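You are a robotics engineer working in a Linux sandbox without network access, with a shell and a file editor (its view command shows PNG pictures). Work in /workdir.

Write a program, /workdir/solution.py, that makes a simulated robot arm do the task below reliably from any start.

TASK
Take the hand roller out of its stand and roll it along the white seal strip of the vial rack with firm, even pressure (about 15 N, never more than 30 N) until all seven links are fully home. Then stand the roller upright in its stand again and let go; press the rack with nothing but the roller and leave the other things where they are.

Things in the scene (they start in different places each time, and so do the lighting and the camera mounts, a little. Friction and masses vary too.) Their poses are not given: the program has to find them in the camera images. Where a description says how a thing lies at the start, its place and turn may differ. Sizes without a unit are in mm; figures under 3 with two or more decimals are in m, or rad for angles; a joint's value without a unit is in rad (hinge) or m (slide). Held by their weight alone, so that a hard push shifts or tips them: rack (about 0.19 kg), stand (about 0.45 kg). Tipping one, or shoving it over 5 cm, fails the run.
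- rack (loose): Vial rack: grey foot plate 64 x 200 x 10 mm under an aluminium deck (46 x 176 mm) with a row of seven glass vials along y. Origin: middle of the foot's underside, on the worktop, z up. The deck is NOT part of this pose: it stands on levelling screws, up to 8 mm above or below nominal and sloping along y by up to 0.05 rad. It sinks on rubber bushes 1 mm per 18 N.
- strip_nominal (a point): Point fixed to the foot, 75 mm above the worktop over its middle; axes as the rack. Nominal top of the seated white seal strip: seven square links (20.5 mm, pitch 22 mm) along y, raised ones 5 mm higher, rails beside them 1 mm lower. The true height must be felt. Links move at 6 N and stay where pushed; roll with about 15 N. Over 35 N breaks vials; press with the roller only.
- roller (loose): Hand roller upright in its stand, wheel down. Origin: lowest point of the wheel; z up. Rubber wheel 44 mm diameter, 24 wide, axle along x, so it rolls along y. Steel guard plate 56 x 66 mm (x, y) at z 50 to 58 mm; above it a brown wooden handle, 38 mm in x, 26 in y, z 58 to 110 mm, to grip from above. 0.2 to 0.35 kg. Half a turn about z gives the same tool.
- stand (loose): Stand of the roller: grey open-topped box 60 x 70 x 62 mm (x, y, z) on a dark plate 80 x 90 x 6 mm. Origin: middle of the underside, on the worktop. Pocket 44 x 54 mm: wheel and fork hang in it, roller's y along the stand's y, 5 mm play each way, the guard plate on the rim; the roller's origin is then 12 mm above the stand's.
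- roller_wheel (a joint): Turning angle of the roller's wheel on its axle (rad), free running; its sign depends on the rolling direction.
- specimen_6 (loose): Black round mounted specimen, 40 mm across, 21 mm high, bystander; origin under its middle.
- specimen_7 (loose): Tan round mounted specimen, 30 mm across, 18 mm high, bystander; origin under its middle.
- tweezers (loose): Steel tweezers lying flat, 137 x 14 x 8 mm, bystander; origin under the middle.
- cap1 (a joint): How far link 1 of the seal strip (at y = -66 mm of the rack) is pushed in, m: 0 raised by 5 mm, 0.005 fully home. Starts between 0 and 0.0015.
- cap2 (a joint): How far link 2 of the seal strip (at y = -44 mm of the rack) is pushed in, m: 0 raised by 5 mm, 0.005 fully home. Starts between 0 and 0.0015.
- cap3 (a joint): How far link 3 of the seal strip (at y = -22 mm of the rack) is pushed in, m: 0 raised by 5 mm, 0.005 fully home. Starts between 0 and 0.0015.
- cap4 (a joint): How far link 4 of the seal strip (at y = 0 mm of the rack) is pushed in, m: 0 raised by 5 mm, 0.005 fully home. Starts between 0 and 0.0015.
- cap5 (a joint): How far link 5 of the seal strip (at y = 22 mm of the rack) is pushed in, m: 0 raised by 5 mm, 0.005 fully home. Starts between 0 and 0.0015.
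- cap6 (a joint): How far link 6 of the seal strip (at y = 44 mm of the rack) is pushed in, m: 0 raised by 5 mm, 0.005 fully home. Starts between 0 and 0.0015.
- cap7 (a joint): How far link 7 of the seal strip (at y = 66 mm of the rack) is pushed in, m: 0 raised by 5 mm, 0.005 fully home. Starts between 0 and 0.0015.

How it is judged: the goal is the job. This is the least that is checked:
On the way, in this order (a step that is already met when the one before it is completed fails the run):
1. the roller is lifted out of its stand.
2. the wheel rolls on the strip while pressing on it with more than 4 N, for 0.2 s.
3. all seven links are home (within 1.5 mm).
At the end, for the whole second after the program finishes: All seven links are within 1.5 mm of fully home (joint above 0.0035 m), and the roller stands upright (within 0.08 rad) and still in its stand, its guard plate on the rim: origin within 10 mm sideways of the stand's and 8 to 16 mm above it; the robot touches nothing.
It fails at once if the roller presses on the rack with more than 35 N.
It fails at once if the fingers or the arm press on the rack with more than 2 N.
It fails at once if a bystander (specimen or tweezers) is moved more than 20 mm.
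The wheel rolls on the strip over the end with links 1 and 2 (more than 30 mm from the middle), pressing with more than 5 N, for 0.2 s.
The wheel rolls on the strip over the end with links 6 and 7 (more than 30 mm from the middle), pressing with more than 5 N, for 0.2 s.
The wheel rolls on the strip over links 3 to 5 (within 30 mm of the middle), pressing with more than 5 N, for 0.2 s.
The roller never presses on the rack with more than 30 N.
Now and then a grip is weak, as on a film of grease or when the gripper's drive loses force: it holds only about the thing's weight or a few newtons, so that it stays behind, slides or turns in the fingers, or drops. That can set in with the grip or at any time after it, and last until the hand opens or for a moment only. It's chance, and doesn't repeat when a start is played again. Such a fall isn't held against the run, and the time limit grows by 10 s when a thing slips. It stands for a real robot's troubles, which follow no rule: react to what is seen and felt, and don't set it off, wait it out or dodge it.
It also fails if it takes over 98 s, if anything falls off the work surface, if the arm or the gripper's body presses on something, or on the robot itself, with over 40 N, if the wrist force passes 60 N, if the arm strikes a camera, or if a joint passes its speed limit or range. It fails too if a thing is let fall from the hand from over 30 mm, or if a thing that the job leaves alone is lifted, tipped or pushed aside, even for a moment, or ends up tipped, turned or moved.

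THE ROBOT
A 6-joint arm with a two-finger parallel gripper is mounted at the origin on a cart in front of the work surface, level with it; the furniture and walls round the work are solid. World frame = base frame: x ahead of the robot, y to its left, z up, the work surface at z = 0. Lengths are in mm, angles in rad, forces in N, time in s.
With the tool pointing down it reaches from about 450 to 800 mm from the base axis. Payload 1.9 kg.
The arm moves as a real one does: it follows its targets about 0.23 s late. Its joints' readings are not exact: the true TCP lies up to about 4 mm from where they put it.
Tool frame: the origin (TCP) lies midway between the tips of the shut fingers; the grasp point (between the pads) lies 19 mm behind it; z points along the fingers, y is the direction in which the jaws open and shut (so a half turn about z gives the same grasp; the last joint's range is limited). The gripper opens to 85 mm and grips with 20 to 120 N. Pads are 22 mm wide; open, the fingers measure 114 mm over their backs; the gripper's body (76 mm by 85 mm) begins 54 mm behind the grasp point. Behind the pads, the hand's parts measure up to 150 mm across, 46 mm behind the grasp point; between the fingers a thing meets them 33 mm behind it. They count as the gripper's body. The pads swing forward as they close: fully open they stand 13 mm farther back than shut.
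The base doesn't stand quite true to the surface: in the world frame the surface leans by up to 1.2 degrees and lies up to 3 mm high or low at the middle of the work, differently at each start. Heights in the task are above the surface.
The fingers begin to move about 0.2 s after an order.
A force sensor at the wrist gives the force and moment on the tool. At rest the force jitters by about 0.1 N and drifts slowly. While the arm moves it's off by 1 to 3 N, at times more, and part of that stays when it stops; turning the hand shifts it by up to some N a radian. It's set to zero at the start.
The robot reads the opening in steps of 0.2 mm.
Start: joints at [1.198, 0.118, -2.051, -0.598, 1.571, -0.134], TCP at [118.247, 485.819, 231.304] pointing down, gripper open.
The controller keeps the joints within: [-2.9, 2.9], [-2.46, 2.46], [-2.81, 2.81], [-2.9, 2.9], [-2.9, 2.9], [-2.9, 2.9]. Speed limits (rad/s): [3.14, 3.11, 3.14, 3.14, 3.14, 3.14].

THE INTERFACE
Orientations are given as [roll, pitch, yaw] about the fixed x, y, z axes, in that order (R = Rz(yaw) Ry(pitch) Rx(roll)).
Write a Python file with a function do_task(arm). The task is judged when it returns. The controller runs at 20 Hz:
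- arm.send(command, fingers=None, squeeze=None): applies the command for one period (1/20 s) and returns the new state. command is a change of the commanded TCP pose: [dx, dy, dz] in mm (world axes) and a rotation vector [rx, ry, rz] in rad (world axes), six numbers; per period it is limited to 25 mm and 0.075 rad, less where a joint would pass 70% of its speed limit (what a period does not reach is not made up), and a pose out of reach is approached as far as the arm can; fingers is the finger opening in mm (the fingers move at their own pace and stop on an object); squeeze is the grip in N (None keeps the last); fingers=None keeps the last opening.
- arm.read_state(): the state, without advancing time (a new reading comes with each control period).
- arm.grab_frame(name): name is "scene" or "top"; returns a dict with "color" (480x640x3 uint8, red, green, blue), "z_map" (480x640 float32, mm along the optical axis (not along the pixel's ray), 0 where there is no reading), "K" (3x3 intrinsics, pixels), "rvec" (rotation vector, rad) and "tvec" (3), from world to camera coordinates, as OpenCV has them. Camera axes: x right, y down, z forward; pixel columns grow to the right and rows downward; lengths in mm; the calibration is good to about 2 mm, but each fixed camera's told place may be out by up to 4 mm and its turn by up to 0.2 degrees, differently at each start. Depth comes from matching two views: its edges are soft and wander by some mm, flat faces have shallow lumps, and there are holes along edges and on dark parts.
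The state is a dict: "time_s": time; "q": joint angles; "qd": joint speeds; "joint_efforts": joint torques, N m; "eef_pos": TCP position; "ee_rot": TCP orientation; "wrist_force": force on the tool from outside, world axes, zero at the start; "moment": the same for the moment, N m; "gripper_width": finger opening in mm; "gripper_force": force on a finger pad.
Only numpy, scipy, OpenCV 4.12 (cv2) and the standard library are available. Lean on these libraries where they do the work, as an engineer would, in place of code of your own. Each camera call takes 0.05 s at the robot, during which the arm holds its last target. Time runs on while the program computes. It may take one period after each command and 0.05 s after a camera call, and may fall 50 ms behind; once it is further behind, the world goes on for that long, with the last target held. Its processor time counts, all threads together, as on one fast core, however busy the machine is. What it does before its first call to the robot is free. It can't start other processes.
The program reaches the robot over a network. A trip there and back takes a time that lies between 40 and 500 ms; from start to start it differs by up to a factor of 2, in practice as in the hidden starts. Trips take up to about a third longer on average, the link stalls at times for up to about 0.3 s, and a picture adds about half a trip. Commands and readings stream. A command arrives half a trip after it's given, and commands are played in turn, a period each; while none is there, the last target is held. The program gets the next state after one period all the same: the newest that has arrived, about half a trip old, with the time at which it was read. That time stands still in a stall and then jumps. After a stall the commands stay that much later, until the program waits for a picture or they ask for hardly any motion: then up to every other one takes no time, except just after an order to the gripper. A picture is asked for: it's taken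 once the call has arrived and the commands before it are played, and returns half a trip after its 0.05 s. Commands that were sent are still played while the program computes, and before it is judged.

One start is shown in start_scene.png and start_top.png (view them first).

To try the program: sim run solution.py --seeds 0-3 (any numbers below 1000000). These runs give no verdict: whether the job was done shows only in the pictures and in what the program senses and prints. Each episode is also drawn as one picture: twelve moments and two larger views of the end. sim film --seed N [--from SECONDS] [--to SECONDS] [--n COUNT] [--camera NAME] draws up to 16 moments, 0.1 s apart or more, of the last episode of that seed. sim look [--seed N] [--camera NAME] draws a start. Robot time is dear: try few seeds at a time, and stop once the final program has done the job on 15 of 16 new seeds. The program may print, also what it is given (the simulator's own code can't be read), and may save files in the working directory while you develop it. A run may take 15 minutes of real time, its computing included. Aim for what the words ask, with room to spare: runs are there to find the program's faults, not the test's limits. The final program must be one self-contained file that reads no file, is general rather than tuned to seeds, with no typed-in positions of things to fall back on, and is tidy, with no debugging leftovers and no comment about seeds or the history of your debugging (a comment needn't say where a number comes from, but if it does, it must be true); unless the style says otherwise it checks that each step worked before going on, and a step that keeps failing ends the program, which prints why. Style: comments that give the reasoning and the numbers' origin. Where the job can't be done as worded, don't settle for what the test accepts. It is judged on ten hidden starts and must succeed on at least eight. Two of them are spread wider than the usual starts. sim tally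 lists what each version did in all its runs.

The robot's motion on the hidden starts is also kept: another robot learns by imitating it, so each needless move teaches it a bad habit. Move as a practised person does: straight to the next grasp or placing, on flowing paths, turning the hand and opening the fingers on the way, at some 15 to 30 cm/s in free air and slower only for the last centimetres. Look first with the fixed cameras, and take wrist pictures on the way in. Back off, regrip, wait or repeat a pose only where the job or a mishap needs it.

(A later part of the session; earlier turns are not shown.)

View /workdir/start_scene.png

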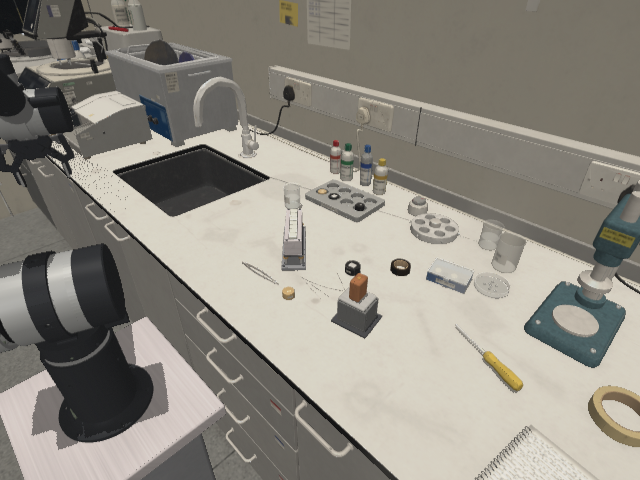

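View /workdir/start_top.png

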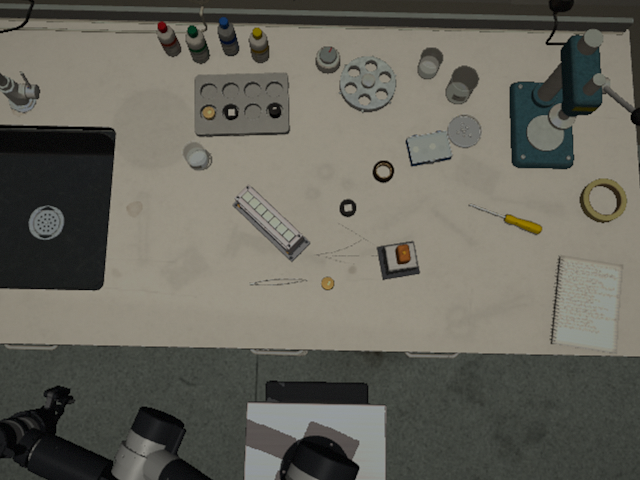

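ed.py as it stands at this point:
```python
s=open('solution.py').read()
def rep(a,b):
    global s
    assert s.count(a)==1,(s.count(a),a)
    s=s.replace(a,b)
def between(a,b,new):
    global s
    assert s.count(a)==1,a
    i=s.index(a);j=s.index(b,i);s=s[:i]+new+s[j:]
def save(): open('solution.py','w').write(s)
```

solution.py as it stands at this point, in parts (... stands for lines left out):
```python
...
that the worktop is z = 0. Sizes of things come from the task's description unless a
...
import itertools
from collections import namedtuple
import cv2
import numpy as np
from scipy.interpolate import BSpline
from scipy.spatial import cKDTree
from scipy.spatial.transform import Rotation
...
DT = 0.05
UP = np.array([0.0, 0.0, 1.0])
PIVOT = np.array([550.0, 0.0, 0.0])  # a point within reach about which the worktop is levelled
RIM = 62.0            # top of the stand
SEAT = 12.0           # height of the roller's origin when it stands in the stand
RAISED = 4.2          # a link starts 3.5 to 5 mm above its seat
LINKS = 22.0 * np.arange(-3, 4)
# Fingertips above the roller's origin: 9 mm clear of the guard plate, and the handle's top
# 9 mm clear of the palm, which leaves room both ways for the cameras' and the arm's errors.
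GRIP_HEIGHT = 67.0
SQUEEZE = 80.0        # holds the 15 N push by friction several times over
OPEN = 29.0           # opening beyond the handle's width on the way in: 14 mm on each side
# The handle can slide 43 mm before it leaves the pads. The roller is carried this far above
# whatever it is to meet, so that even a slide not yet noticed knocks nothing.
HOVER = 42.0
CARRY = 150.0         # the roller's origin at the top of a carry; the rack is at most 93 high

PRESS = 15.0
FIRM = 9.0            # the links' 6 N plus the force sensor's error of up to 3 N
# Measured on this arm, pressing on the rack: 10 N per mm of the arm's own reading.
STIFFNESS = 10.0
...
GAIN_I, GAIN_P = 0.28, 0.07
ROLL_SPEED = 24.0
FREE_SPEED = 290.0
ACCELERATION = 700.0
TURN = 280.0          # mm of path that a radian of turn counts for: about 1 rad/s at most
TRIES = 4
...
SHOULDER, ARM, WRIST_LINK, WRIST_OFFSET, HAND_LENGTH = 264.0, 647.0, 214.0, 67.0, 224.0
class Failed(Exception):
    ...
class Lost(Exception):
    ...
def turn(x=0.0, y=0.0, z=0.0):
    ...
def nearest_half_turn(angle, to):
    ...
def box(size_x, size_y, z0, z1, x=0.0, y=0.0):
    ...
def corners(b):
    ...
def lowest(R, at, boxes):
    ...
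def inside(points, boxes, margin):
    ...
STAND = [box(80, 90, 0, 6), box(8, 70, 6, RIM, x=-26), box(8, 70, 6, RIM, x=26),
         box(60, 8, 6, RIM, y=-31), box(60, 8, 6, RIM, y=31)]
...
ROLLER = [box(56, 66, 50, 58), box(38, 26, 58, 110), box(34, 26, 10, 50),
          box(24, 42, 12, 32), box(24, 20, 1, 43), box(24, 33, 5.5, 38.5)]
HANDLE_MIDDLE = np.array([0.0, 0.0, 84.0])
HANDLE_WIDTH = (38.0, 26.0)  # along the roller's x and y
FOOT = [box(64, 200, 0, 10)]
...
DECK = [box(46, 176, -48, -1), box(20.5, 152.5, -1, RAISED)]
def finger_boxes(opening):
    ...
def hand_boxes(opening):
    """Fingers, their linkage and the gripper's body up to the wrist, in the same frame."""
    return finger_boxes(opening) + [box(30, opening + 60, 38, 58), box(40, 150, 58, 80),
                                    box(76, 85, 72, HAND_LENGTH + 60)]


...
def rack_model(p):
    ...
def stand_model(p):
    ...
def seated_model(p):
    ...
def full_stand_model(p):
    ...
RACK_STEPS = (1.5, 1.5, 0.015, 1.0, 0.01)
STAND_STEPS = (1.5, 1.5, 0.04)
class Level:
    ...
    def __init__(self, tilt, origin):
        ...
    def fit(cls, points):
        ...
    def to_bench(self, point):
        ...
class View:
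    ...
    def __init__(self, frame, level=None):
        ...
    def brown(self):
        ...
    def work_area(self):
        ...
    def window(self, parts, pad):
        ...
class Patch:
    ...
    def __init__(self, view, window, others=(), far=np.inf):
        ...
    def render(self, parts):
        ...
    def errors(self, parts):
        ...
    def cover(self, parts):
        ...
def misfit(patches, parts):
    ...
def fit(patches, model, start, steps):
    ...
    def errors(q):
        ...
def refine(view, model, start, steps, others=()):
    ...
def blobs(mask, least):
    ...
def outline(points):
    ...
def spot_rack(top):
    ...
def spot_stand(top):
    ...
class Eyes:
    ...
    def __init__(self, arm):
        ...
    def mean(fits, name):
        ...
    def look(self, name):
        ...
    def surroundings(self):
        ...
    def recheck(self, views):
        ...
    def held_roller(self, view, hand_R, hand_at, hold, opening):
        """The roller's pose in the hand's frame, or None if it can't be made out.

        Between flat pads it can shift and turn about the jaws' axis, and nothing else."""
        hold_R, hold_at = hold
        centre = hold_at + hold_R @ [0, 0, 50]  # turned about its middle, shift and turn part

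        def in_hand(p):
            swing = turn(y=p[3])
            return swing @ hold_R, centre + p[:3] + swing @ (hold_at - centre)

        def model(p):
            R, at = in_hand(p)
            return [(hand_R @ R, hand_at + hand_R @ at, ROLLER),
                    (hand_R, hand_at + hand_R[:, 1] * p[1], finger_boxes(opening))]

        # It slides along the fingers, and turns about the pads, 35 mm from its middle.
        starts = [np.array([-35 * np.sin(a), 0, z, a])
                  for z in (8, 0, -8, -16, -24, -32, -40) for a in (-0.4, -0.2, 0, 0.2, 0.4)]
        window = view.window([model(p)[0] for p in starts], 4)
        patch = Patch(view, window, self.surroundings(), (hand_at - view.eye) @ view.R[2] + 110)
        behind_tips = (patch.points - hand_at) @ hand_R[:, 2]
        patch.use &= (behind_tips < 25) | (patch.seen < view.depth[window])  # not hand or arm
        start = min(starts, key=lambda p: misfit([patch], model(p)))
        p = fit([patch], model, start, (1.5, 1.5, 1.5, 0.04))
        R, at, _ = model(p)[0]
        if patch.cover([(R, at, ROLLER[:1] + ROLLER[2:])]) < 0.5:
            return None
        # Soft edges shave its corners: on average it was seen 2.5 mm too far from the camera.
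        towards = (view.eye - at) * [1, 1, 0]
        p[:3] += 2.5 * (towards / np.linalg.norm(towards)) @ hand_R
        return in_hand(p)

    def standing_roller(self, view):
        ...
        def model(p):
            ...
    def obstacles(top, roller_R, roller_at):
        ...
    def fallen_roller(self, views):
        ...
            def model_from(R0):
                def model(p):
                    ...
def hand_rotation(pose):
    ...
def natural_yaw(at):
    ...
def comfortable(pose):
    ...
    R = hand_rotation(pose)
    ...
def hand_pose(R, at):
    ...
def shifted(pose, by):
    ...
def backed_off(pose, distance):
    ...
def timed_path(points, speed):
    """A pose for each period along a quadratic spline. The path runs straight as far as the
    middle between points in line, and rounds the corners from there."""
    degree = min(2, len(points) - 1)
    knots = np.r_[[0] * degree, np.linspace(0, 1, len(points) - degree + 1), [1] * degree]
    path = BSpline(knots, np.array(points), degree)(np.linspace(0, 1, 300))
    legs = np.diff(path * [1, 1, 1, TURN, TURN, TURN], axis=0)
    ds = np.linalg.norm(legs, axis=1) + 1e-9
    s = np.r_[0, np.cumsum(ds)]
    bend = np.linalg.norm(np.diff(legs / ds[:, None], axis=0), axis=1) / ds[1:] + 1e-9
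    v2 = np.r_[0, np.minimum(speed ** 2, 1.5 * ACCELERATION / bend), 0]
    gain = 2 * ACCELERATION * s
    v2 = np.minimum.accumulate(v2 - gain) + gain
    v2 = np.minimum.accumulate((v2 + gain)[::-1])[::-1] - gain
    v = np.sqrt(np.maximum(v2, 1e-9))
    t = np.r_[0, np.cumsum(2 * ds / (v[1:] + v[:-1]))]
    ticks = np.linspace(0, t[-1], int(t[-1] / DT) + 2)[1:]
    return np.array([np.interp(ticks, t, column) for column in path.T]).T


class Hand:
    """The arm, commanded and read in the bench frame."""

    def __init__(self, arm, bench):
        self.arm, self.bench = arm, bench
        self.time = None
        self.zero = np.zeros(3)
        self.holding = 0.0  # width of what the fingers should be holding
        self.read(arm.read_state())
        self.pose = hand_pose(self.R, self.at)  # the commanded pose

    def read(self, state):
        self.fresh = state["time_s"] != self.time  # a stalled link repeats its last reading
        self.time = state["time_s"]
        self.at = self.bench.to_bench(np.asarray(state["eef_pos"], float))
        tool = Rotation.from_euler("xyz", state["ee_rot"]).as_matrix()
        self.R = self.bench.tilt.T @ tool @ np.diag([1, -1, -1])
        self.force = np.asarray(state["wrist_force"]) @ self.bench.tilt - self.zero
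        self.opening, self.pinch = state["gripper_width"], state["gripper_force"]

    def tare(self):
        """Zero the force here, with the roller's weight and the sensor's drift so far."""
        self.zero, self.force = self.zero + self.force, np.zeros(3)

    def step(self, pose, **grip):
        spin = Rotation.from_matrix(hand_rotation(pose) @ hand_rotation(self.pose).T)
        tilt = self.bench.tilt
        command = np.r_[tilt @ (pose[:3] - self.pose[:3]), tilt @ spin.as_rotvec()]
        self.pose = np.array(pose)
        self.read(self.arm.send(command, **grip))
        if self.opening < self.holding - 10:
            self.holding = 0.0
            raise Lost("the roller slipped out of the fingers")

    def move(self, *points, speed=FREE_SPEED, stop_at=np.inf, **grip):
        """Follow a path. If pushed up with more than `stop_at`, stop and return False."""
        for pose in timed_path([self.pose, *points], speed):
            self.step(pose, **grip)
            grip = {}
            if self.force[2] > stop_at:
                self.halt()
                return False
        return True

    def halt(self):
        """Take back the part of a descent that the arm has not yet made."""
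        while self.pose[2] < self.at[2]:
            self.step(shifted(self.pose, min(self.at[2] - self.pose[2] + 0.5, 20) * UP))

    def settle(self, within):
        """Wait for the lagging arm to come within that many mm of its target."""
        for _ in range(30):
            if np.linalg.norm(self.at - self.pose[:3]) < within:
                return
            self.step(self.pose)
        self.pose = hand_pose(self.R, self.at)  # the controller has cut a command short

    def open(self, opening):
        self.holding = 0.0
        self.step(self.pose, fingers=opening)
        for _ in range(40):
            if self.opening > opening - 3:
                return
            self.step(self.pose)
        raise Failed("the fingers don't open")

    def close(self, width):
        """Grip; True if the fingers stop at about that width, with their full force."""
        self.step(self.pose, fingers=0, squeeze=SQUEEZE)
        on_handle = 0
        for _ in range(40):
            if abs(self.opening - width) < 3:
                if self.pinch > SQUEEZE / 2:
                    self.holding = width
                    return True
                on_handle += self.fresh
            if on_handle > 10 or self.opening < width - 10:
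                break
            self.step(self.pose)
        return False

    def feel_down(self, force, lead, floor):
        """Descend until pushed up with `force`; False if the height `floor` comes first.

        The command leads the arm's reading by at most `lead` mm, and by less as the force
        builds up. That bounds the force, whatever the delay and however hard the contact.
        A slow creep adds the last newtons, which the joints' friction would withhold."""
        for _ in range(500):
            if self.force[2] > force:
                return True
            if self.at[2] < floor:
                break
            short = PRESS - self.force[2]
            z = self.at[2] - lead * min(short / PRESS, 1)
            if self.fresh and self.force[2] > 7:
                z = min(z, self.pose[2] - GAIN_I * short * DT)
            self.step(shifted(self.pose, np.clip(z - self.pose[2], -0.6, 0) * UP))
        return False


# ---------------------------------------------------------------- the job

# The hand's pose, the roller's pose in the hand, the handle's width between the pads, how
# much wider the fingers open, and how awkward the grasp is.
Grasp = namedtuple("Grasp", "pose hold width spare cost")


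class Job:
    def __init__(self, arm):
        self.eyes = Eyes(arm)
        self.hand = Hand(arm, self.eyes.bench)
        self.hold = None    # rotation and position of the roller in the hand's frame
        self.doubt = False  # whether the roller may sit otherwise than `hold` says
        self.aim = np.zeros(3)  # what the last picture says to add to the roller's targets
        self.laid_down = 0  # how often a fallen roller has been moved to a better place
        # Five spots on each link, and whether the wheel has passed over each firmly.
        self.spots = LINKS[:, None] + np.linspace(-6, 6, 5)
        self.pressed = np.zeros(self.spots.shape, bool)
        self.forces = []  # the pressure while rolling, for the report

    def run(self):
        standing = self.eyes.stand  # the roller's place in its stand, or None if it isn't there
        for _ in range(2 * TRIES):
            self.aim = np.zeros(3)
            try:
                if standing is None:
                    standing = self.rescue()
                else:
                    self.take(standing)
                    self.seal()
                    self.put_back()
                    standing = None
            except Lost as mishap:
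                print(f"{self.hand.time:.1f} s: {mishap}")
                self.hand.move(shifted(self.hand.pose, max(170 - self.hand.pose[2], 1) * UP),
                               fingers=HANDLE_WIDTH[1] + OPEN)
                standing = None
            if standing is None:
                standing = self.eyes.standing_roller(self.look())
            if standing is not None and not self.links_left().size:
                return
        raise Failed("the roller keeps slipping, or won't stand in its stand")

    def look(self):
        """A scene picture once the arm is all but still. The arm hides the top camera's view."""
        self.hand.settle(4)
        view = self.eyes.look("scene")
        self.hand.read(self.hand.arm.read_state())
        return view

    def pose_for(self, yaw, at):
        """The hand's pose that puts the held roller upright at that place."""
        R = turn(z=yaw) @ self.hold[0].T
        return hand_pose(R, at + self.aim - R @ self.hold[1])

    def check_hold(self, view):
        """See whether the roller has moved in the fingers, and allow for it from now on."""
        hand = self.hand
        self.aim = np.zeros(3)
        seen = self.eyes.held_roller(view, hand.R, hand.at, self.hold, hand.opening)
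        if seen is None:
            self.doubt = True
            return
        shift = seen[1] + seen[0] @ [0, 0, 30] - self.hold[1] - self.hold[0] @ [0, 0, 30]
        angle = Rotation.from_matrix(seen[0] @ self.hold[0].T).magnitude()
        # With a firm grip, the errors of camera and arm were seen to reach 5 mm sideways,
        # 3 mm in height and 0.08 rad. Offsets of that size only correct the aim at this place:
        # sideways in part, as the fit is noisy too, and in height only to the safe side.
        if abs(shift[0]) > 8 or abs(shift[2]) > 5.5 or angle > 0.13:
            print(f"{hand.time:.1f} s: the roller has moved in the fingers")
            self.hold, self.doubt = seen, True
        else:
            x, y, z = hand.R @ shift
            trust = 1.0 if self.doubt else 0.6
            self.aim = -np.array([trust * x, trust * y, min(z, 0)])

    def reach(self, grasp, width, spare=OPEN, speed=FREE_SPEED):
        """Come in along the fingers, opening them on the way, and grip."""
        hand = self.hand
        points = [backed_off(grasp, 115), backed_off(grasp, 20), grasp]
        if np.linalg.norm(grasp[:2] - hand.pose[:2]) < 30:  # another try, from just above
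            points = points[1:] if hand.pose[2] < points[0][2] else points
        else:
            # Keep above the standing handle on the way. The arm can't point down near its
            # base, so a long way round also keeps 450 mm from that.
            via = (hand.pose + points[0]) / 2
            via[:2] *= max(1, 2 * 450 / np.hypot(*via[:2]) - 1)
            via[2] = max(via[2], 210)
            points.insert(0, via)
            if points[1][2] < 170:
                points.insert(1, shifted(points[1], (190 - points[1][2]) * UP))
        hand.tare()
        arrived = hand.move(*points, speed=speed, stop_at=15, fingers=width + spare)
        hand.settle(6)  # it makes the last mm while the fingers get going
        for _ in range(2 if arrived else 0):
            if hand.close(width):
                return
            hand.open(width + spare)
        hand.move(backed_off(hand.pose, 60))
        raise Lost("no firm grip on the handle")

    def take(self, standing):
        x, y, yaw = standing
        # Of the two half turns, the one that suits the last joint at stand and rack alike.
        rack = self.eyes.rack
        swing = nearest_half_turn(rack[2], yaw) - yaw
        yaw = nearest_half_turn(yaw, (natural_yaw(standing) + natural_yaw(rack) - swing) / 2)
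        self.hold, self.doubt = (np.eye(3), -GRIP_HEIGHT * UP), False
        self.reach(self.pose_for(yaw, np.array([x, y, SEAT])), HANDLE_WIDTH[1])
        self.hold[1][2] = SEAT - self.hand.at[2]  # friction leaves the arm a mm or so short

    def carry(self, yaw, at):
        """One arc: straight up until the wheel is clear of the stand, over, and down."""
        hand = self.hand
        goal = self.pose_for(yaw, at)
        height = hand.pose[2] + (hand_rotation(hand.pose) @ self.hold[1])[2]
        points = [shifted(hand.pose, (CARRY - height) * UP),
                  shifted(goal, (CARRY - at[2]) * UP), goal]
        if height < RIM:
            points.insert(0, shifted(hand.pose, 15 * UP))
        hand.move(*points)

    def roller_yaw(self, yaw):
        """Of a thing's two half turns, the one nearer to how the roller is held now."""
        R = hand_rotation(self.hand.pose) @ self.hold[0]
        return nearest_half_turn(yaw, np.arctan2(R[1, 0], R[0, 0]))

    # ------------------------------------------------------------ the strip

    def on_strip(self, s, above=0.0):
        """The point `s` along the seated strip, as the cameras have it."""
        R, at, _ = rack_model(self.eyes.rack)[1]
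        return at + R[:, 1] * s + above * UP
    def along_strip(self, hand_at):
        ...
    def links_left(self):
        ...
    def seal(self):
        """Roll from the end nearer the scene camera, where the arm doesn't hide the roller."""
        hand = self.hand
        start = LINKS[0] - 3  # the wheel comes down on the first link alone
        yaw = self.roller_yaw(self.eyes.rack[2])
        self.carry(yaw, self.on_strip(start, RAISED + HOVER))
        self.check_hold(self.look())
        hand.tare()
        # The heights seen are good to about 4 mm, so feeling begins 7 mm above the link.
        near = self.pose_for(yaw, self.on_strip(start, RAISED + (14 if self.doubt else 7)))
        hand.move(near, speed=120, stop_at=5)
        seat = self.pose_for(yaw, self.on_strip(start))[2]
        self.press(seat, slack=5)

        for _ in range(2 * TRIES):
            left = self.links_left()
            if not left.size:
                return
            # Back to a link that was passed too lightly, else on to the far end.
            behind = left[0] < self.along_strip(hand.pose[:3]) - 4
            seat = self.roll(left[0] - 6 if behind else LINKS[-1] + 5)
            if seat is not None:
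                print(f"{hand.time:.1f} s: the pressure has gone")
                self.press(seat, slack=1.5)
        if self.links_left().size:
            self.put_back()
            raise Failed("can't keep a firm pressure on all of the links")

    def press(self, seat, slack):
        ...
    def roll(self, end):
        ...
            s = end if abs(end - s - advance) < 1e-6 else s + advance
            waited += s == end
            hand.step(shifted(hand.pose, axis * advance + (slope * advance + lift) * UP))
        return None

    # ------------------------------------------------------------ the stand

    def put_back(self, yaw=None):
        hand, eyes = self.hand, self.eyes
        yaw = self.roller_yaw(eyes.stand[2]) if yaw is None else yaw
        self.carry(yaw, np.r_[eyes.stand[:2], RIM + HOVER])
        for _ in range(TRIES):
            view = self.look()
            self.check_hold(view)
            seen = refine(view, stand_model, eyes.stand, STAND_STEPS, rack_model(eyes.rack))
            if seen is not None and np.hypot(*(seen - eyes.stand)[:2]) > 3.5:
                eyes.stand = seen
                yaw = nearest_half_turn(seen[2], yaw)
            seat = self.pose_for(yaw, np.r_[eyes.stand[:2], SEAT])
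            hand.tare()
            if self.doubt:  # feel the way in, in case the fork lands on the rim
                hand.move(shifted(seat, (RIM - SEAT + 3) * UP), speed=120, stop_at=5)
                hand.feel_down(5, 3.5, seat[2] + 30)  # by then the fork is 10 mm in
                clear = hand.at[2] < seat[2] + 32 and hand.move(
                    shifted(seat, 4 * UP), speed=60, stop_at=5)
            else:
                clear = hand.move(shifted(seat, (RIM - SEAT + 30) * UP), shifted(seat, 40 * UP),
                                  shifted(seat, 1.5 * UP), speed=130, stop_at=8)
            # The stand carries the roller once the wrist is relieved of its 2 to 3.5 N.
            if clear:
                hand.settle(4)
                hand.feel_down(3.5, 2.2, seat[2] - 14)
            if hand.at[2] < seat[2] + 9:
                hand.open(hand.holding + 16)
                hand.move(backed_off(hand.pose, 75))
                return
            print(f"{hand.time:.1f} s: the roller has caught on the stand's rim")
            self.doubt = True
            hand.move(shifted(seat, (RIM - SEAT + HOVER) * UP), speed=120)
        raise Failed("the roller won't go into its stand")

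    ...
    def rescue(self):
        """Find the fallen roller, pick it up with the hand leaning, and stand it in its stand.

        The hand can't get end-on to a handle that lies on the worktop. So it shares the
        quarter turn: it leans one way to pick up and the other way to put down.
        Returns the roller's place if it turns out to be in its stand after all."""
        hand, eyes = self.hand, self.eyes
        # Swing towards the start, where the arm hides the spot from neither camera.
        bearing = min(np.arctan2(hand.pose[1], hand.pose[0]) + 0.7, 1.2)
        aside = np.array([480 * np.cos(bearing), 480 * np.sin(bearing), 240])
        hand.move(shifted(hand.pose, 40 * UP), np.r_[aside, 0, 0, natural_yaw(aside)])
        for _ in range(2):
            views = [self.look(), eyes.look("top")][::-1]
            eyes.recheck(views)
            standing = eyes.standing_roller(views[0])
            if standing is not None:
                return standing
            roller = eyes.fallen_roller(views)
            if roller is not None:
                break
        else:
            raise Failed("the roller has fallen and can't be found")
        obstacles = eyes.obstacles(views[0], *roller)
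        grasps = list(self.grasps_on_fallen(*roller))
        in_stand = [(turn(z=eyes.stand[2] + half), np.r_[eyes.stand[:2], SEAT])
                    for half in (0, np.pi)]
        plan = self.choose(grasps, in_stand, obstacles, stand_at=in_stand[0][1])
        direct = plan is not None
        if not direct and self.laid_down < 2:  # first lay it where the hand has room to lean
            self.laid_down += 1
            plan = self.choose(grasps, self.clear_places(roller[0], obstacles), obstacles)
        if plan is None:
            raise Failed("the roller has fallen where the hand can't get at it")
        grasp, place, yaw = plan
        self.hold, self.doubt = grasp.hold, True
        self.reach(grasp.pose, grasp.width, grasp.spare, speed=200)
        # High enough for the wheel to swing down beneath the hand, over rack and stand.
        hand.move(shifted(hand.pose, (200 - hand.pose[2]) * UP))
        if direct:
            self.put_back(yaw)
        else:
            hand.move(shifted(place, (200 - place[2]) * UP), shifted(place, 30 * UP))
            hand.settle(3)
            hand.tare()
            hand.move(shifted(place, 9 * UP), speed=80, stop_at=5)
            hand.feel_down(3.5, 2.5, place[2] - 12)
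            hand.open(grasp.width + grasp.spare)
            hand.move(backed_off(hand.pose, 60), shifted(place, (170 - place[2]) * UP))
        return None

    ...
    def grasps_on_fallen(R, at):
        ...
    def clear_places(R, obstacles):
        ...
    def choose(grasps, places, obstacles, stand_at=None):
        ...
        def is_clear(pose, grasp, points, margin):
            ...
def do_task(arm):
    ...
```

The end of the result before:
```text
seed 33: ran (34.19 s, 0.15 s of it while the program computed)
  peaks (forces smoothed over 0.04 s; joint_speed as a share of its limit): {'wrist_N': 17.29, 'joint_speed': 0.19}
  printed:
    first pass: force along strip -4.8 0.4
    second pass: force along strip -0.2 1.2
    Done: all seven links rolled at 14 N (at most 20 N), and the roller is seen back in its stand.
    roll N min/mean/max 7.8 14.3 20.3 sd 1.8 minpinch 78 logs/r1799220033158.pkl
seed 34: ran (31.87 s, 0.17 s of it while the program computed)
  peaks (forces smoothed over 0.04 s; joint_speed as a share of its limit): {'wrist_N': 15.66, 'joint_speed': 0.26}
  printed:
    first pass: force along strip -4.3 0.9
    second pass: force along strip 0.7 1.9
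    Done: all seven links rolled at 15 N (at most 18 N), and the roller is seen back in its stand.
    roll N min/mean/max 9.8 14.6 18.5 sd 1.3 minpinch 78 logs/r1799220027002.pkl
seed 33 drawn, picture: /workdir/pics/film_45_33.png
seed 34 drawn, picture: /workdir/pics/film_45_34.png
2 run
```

```bash
cd /workdir; cat > e7.py <<'E'
from ed import *
rep("The roller is carried this far above\n# whatever","The roller stops about that far above\n# whatever")
rep("        centre = hold_at + hold_R @ [0, 0, 50]  # turned about its middle, shift and turn part","        # Turning it about its middle keeps the fitted shift and turn independent.\n        centre = hold_at + hold_R @ [0, 0, 50]")
rep('''up to the wrist, in the same frame."""''','''up to the wrist, in the same frame.
    The linkage's thickness is an estimate."""''')
rep('''    def put_back(self, yaw=None):
        hand, eyes = self.hand, self.eyes
        yaw = self.roller_yaw(eyes.stand[2]) if yaw is None else yaw
''','''    def put_back(self):
        hand, eyes = self.hand, self.eyes
        yaw = nearest_half_turn(eyes.stand[2], self.yaw_in_stand)
''')
rep("            self.put_back(yaw)\n","            self.yaw_in_stand = yaw\n            self.put_back()\n")
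rep('''        self.hold, self.doubt = (np.eye(3), -GRIP_HEIGHT * UP), False
''','''        self.yaw_in_stand = yaw
        self.hold, self.doubt = (np.eye(3), -GRIP_HEIGHT * UP), False
''')
rep('''        self.laid_down = 0''','''        self.yaw_in_stand = None  # which way round the roller goes back in
        self.laid_down = 0''')
between("    def roller_yaw","    # ------------------------------------------------------------ the strip","")
rep("self.roller_yaw(self.eyes.rack[2])","nearest_half_turn(self.eyes.rack[2], self.yaw_in_stand)")
save()
E
python3 e7.py; sim run solution.py --seeds 100-107 | grep -v printed
```

```text
seed 100: ran (26.57 s, 0.09 s of it while the program computed)
  peaks (forces smoothed over 0.04 s; joint_speed as a share of its limit): {'wrist_N': 15.68, 'joint_speed': 0.28}
    Done: all seven links rolled at 14 N (at most 18 N), and the roller is seen back in its stand.
seed 101: ran (28.15 s, 0.11 s of it while the program computed)
  peaks (forces smoothed over 0.04 s; joint_speed as a share of its limit): {'wrist_N': 18.3, 'joint_speed': 0.18}
    Done: all seven links rolled at 15 N (at most 21 N), and the roller is seen back in its stand.
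seed 102: ran (26.78 s, 0.11 s of it while the program computed)
  peaks (forces smoothed over 0.04 s; joint_speed as a share of its limit): {'wrist_N': 15.51, 'joint_speed': 0.29}
    Done: all seven links rolled at 14 N (at most 18 N), and the roller is seen back in its stand.
seed 103: ran (26.37 s, 0.1 s of it while the program computed)
  peaks (forces smoothed over 0.04 s; joint_speed as a share of its limit): {'wrist_N': 17.09, 'joint_speed': 0.33}
    Done: all seven links rolled at 15 N (at most 20 N), and the roller is seen back in its stand.
seed 104: ran (31.85 s, 0.07 s of it while the program computed)
  peaks (forces smoothed over 0.04 s; joint_speed as a share of its limit): {'wrist_N': 12.78, 'joint_speed': 0.29}
    6.6 s: the roller slipped out of the fingers
    Done: all seven links rolled at 14 N (at most 16 N), and the roller is seen back in its stand.
seed 105: ran (29.57 s, 0.11 s of it while the program computed)
  peaks (forces smoothed over 0.04 s; joint_speed as a share of its limit): {'wrist_N': 18.06, 'joint_speed': 0.24}
    Done: all seven links rolled at 15 N (at most 21 N), and the roller is seen back in its stand.
seed 106: ran (26.67 s, 0.11 s of it while the program computed)
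  peaks (forces smoothed over 0.04 s; joint_speed as a share of its limit): {'wrist_N': 19.42, 'joint_speed': 0.18}
    Done: all seven links rolled at 15 N (at most 22 N), and the roller is seen back in its stand.
seed 107: ran (32.37 s, 0.1 s of it while the program computed)
  peaks (forces smoothed over 0.04 s; joint_speed as a share of its limit): {'wrist_N': 14.05, 'joint_speed': 0.28}
    21.9 s: the roller has moved in the fingers
    Done: all seven links rolled at 14 N (at most 16 N), and the roller is seen back in its stand.
seed 100 drawn, picture: /workdir/pics/film_53_100.png
seed 101 drawn, picture: /workdir/pics/film_53_101.png
seed 102 drawn, picture: /workdir/pics/film_53_102.png
seed 103 drawn, picture: /workdir/pics/film_53_103.png
seed 104 drawn, picture: /workdir/pics/film_53_104.png
seed 105 drawn, picture: /workdir/pics/film_53_105.png
seed 106 drawn, picture: /workdir/pics/film_53_106.png
seed 107 drawn, picture: /workdir/pics/film_53_107.png
8 run
```

```bash
cd /workdir; sim run solution.py --seeds 108-115 | grep -v printed; sim film --seed 107 --from 17 --to 32 --n 16
```

View /workdir/pics/film_53_107.png

```text
seed 108: ran (28.09 s, 0.08 s of it while the program computed)
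  peaks (forces smoothed over 0.04 s; joint_speed as a share of its limit): {'wrist_N': 15.22, 'joint_speed': 0.28}
    Done: all seven links rolled at 14 N (at most 17 N), and the roller is seen back in its stand.
seed 109: ran (26.8 s, 0.09 s of it while the program computed)
  peaks (forces smoothed over 0.04 s; joint_speed as a share of its limit): {'wrist_N': 19.33, 'joint_speed': 0.27}
    Done: all seven links rolled at 15 N (at most 21 N), and the roller is seen back in its stand.
seed 110: ran (26.29 s, 0.09 s of it while the program computed)
  peaks (forces smoothed over 0.04 s; joint_speed as a share of its limit): {'wrist_N': 19.27, 'joint_speed': 0.22}
    Done: all seven links rolled at 15 N (at most 21 N), and the roller is seen back in its stand.
seed 111: ran (27.79 s, 0.09 s of it while the program computed)
  peaks (forces smoothed over 0.04 s; joint_speed as a share of its limit): {'wrist_N': 14.62, 'joint_speed': 0.23}
    Done: all seven links rolled at 14 N (at most 16 N), and the roller is seen back in its stand.
seed 112: ran (25.84 s, 0.07 s of it while the program computed)
  peaks (forces smoothed over 0.04 s; joint_speed as a share of its limit): {'wrist_N': 14.71, 'joint_speed': 0.24}
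    Done: all seven links rolled at 14 N (at most 18 N), and the roller is seen back in its stand.
seed 113: ran (26.66 s, 0.11 s of it while the program computed)
  peaks (forces smoothed over 0.04 s; joint_speed as a share of its limit): {'wrist_N': 13.62, 'joint_speed': 0.2}
    Done: all seven links rolled at 14 N (at most 15 N), and the roller is seen back in its stand.
seed 114: ran (25.98 s, 0.13 s of it while the program computed)
  peaks (forces smoothed over 0.04 s; joint_speed as a share of its limit): {'wrist_N': 15.42, 'joint_speed': 0.22}
    Done: all seven links rolled at 14 N (at most 17 N), and the roller is seen back in its stand.
seed 115: ran (28.37 s, 0.12 s of it while the program computed)
  peaks (forces smoothed over 0.04 s; joint_speed as a share of its limit): {'wrist_N': 18.11, 'joint_speed': 0.21}
    Done: all seven links rolled at 15 N (at most 21 N), and the roller is seen back in its stand.
seed 108 drawn, picture: /workdir/pics/film_61_108.png
seed 109 drawn, picture: /workdir/pics/film_61_109.png
seed 110 drawn, picture: /workdir/pics/film_61_110.png
seed 111 drawn, picture: /workdir/pics/film_61_111.png
seed 112 drawn, picture: /workdir/pics/film_61_112.png
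seed 113 drawn, picture: /workdir/pics/film_61_113.png
seed 114 drawn, picture: /workdir/pics/film_61_114.png
seed 115 drawn, picture: /workdir/pics/film_61_115.png
8 run
picture: /workdir/pics/part_0_107.png
```

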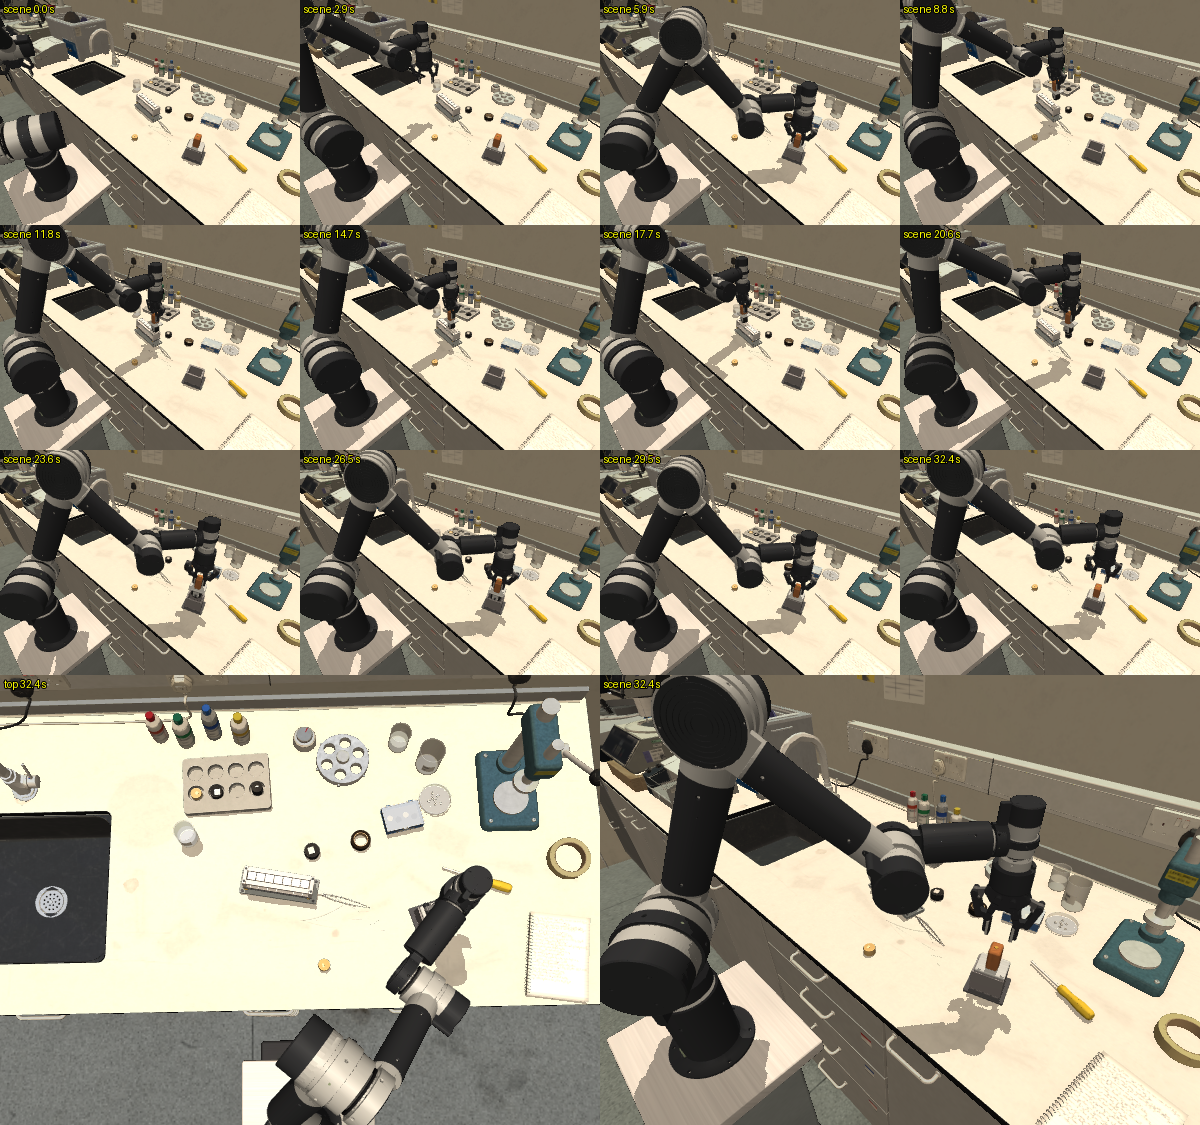

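```bash
cd /workdir; python3 - <<'E'
import cv2,glob,numpy as np
t=[]
for s in range(100,116):
    im=cv2.imread(glob.glob('pics/film_*_%d.png'%s)[0]);t.append(cv2.resize(im[820:1040,800:1100],None,fx=1.4,fy=1.4,interpolation=cv2.INTER_CUBIC))
cv2.imwrite('a.png',np.vstack([np.hstack(t[i:i+4]) for i in range(0,16,4)]))
E
sim tally | tail -25; grep -n "print(" solution.py; grep -n -i -e seed -e "open(" solution.py; wc -l solution.py
```

View /workdir/a.png

View /workdir/pics/part_0_107.png

```text
versions 1-7: 23 runs
version 8, dev.py: 1 runs, on seeds 17; peak wrist force 16 N, highest fall 0 mm, largest shift of a thing to be left alone 0 mm
version 9, dev.py: 1 runs, on seeds 18; peak wrist force 19 N, highest fall 0 mm, largest shift of a thing to be left alone 0 mm
version 10, dev.py: 1 runs, on seeds 5; peak wrist force 6 N, highest fall 110 mm, largest shift of a thing to be left alone 0 mm
version 11, dev.py: 3 runs, on seeds 20-22; peak wrist force 15 N, highest fall 96 mm, largest shift of a thing to be left alone 20 mm
version 12, dev.py: 8 runs, on seeds 23-30; peak wrist force 22 N, highest fall 0 mm, largest shift of a thing to be left alone 0 mm
version 13, dev.py: 1 runs, on seeds 20; peak wrist force 13 N, highest fall 51 mm, largest shift of a thing to be left alone 2 mm
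version 14, dev.py: 1 runs, on seeds 11; peak wrist force 14 N, highest fall 120 mm, largest shift of a thing to be left alone 0 mm
version 15, dev.py: 1 runs, on seeds 30; peak wrist force 19 N, highest fall 0 mm, largest shift of a thing to be left alone 0 mm
version 16, dev.py: 1 runs, on seeds 20; peak wrist force 19 N, highest fall 51 mm, largest shift of a thing to be left alone 1 mm
version 17, dev.py: 2 runs, on seeds 31-32; peak wrist force 6 N, highest fall 94 mm, largest shift of a thing to be left alone 6 mm
version 18, dev.py: 2 runs, on seeds 33-34; peak wrist force 17 N, highest fall 0 mm, largest shift of a thing to be left alone 0 mm
version 19, solution.py as it stands: 16 runs, on seeds 100-115; peak wrist force 19 N, highest fall 0 mm, largest shift of a thing to be left alone 0 mm
669:                print(f"{self.hand.time:.1f} s: {mishap}")
705:            print(f"{hand.time:.1f} s: the roller has moved in the fingers")
795:                print(f"{hand.time:.1f} s: the pressure has gone")
818:            print(f"{hand.time:.1f} s: the handle has slid {sunk:.0f} mm; taking a new grip")
914:            print(f"{hand.time:.1f} s: the roller has caught on the stand's rim")
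1045:        print(f"Stopped: {reason}.")
1047:        print(f"Done: all seven links rolled at {np.median(job.forces):.0f} N "
592:    def open(self, opening):
733:            hand.open(width + spare)
822:            hand.open(HANDLE_WIDTH[1] + 6 + 3 * attempt)
911:                hand.open(hand.holding + 16)
968:            hand.open(grasp.width + grasp.spare)
1048 solution.py
```

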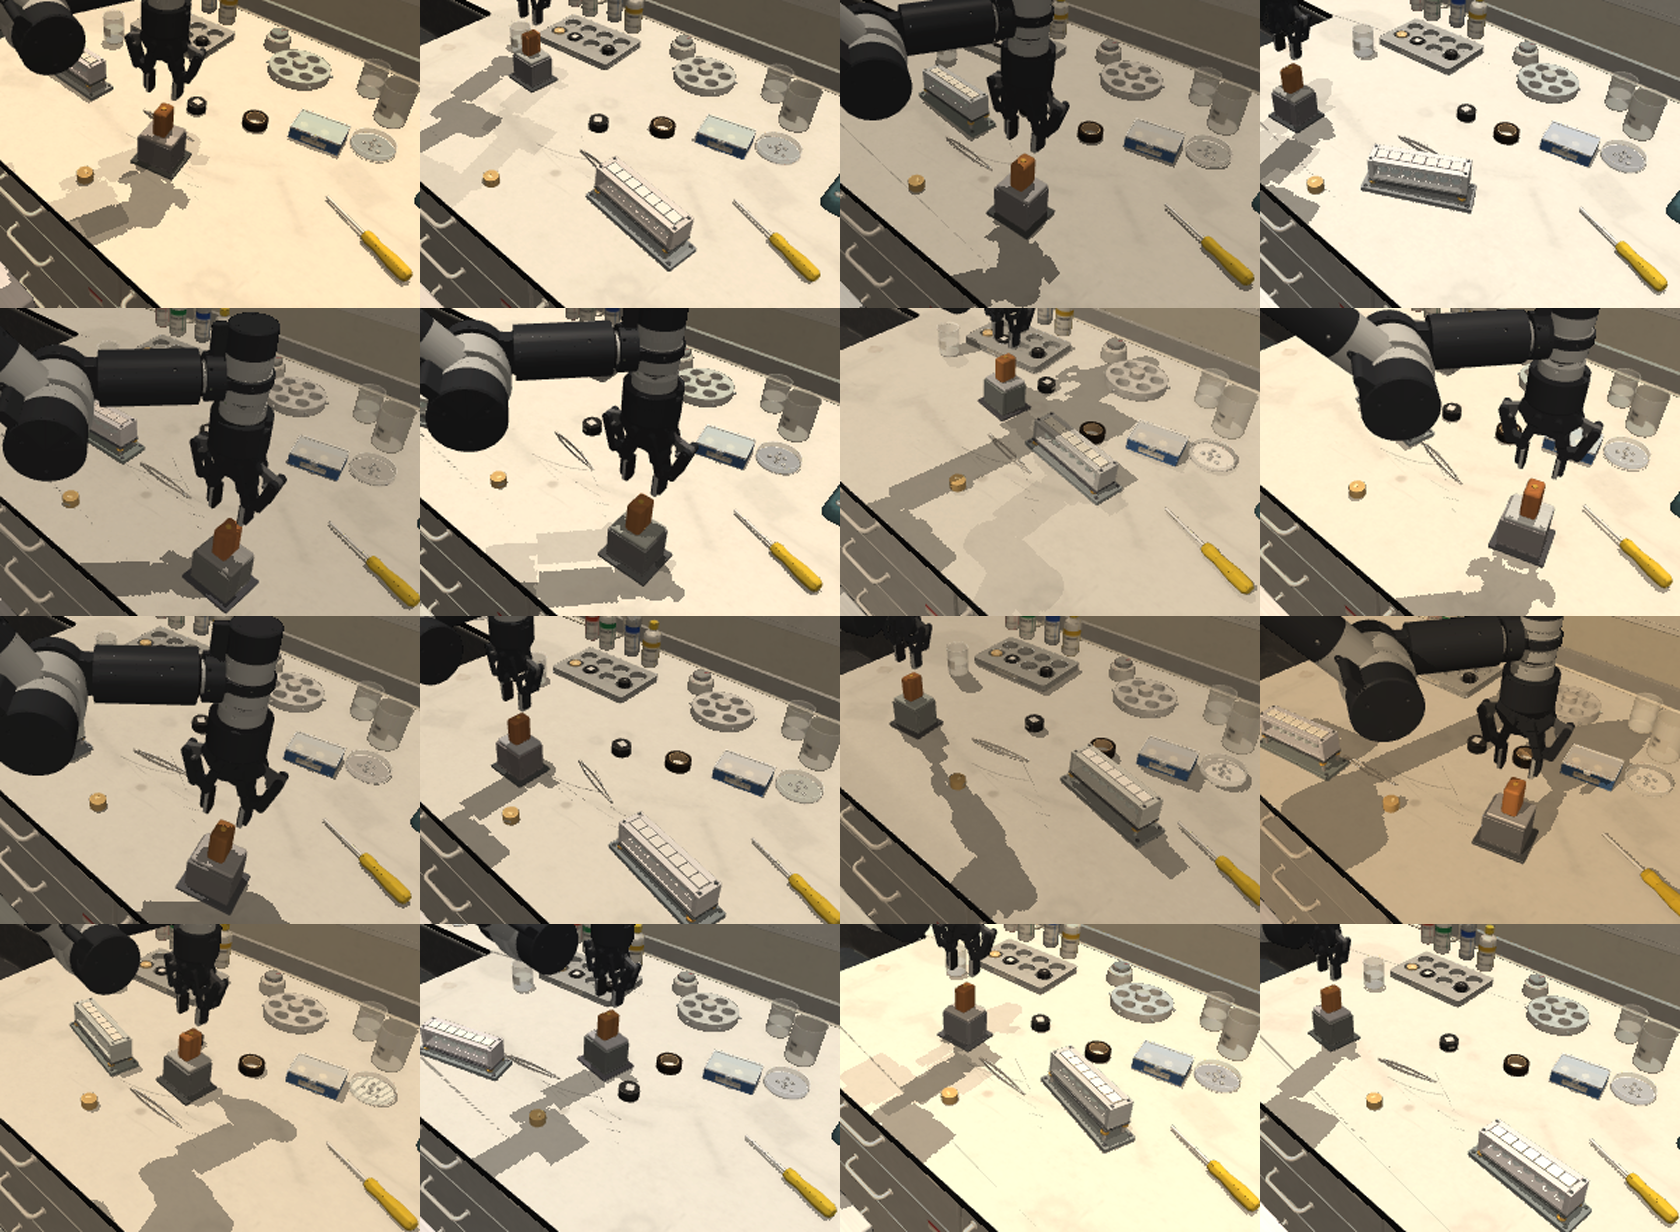

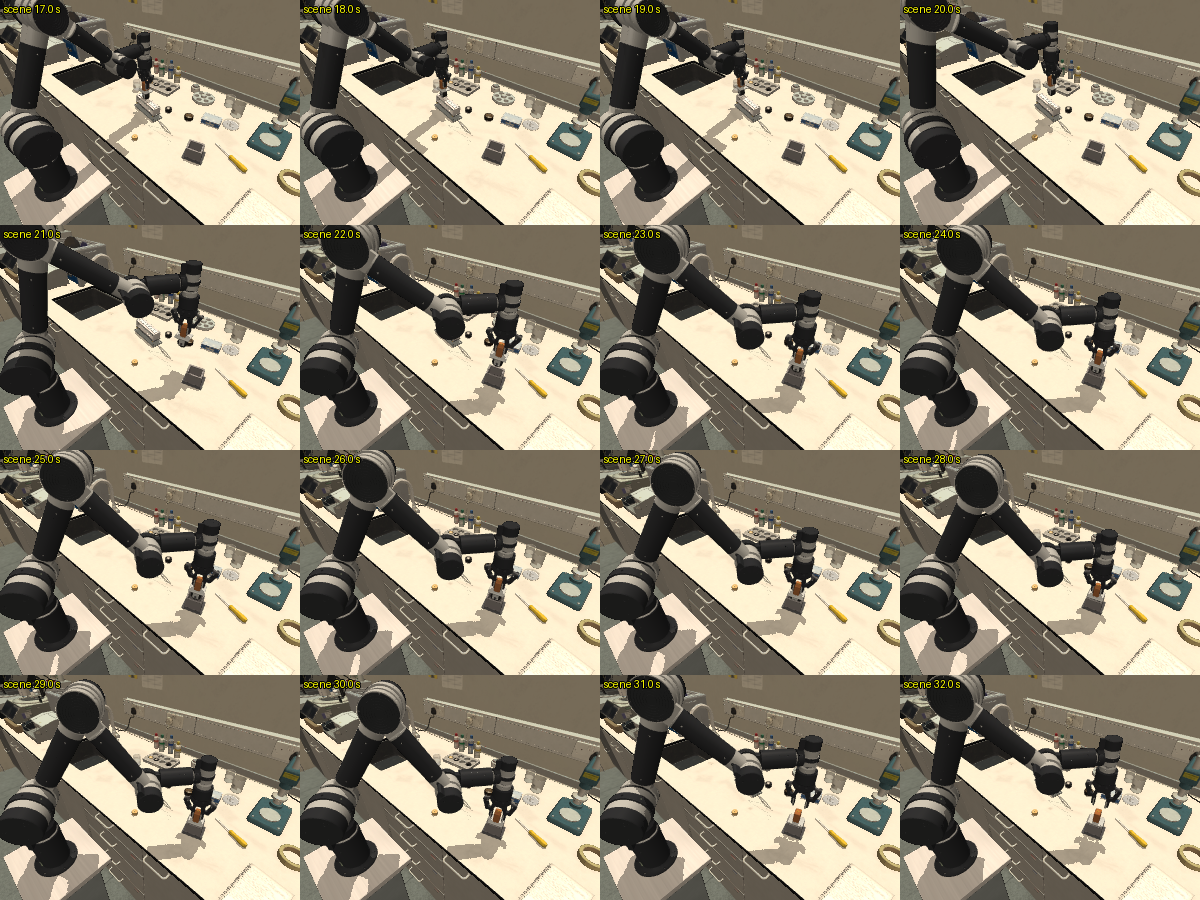

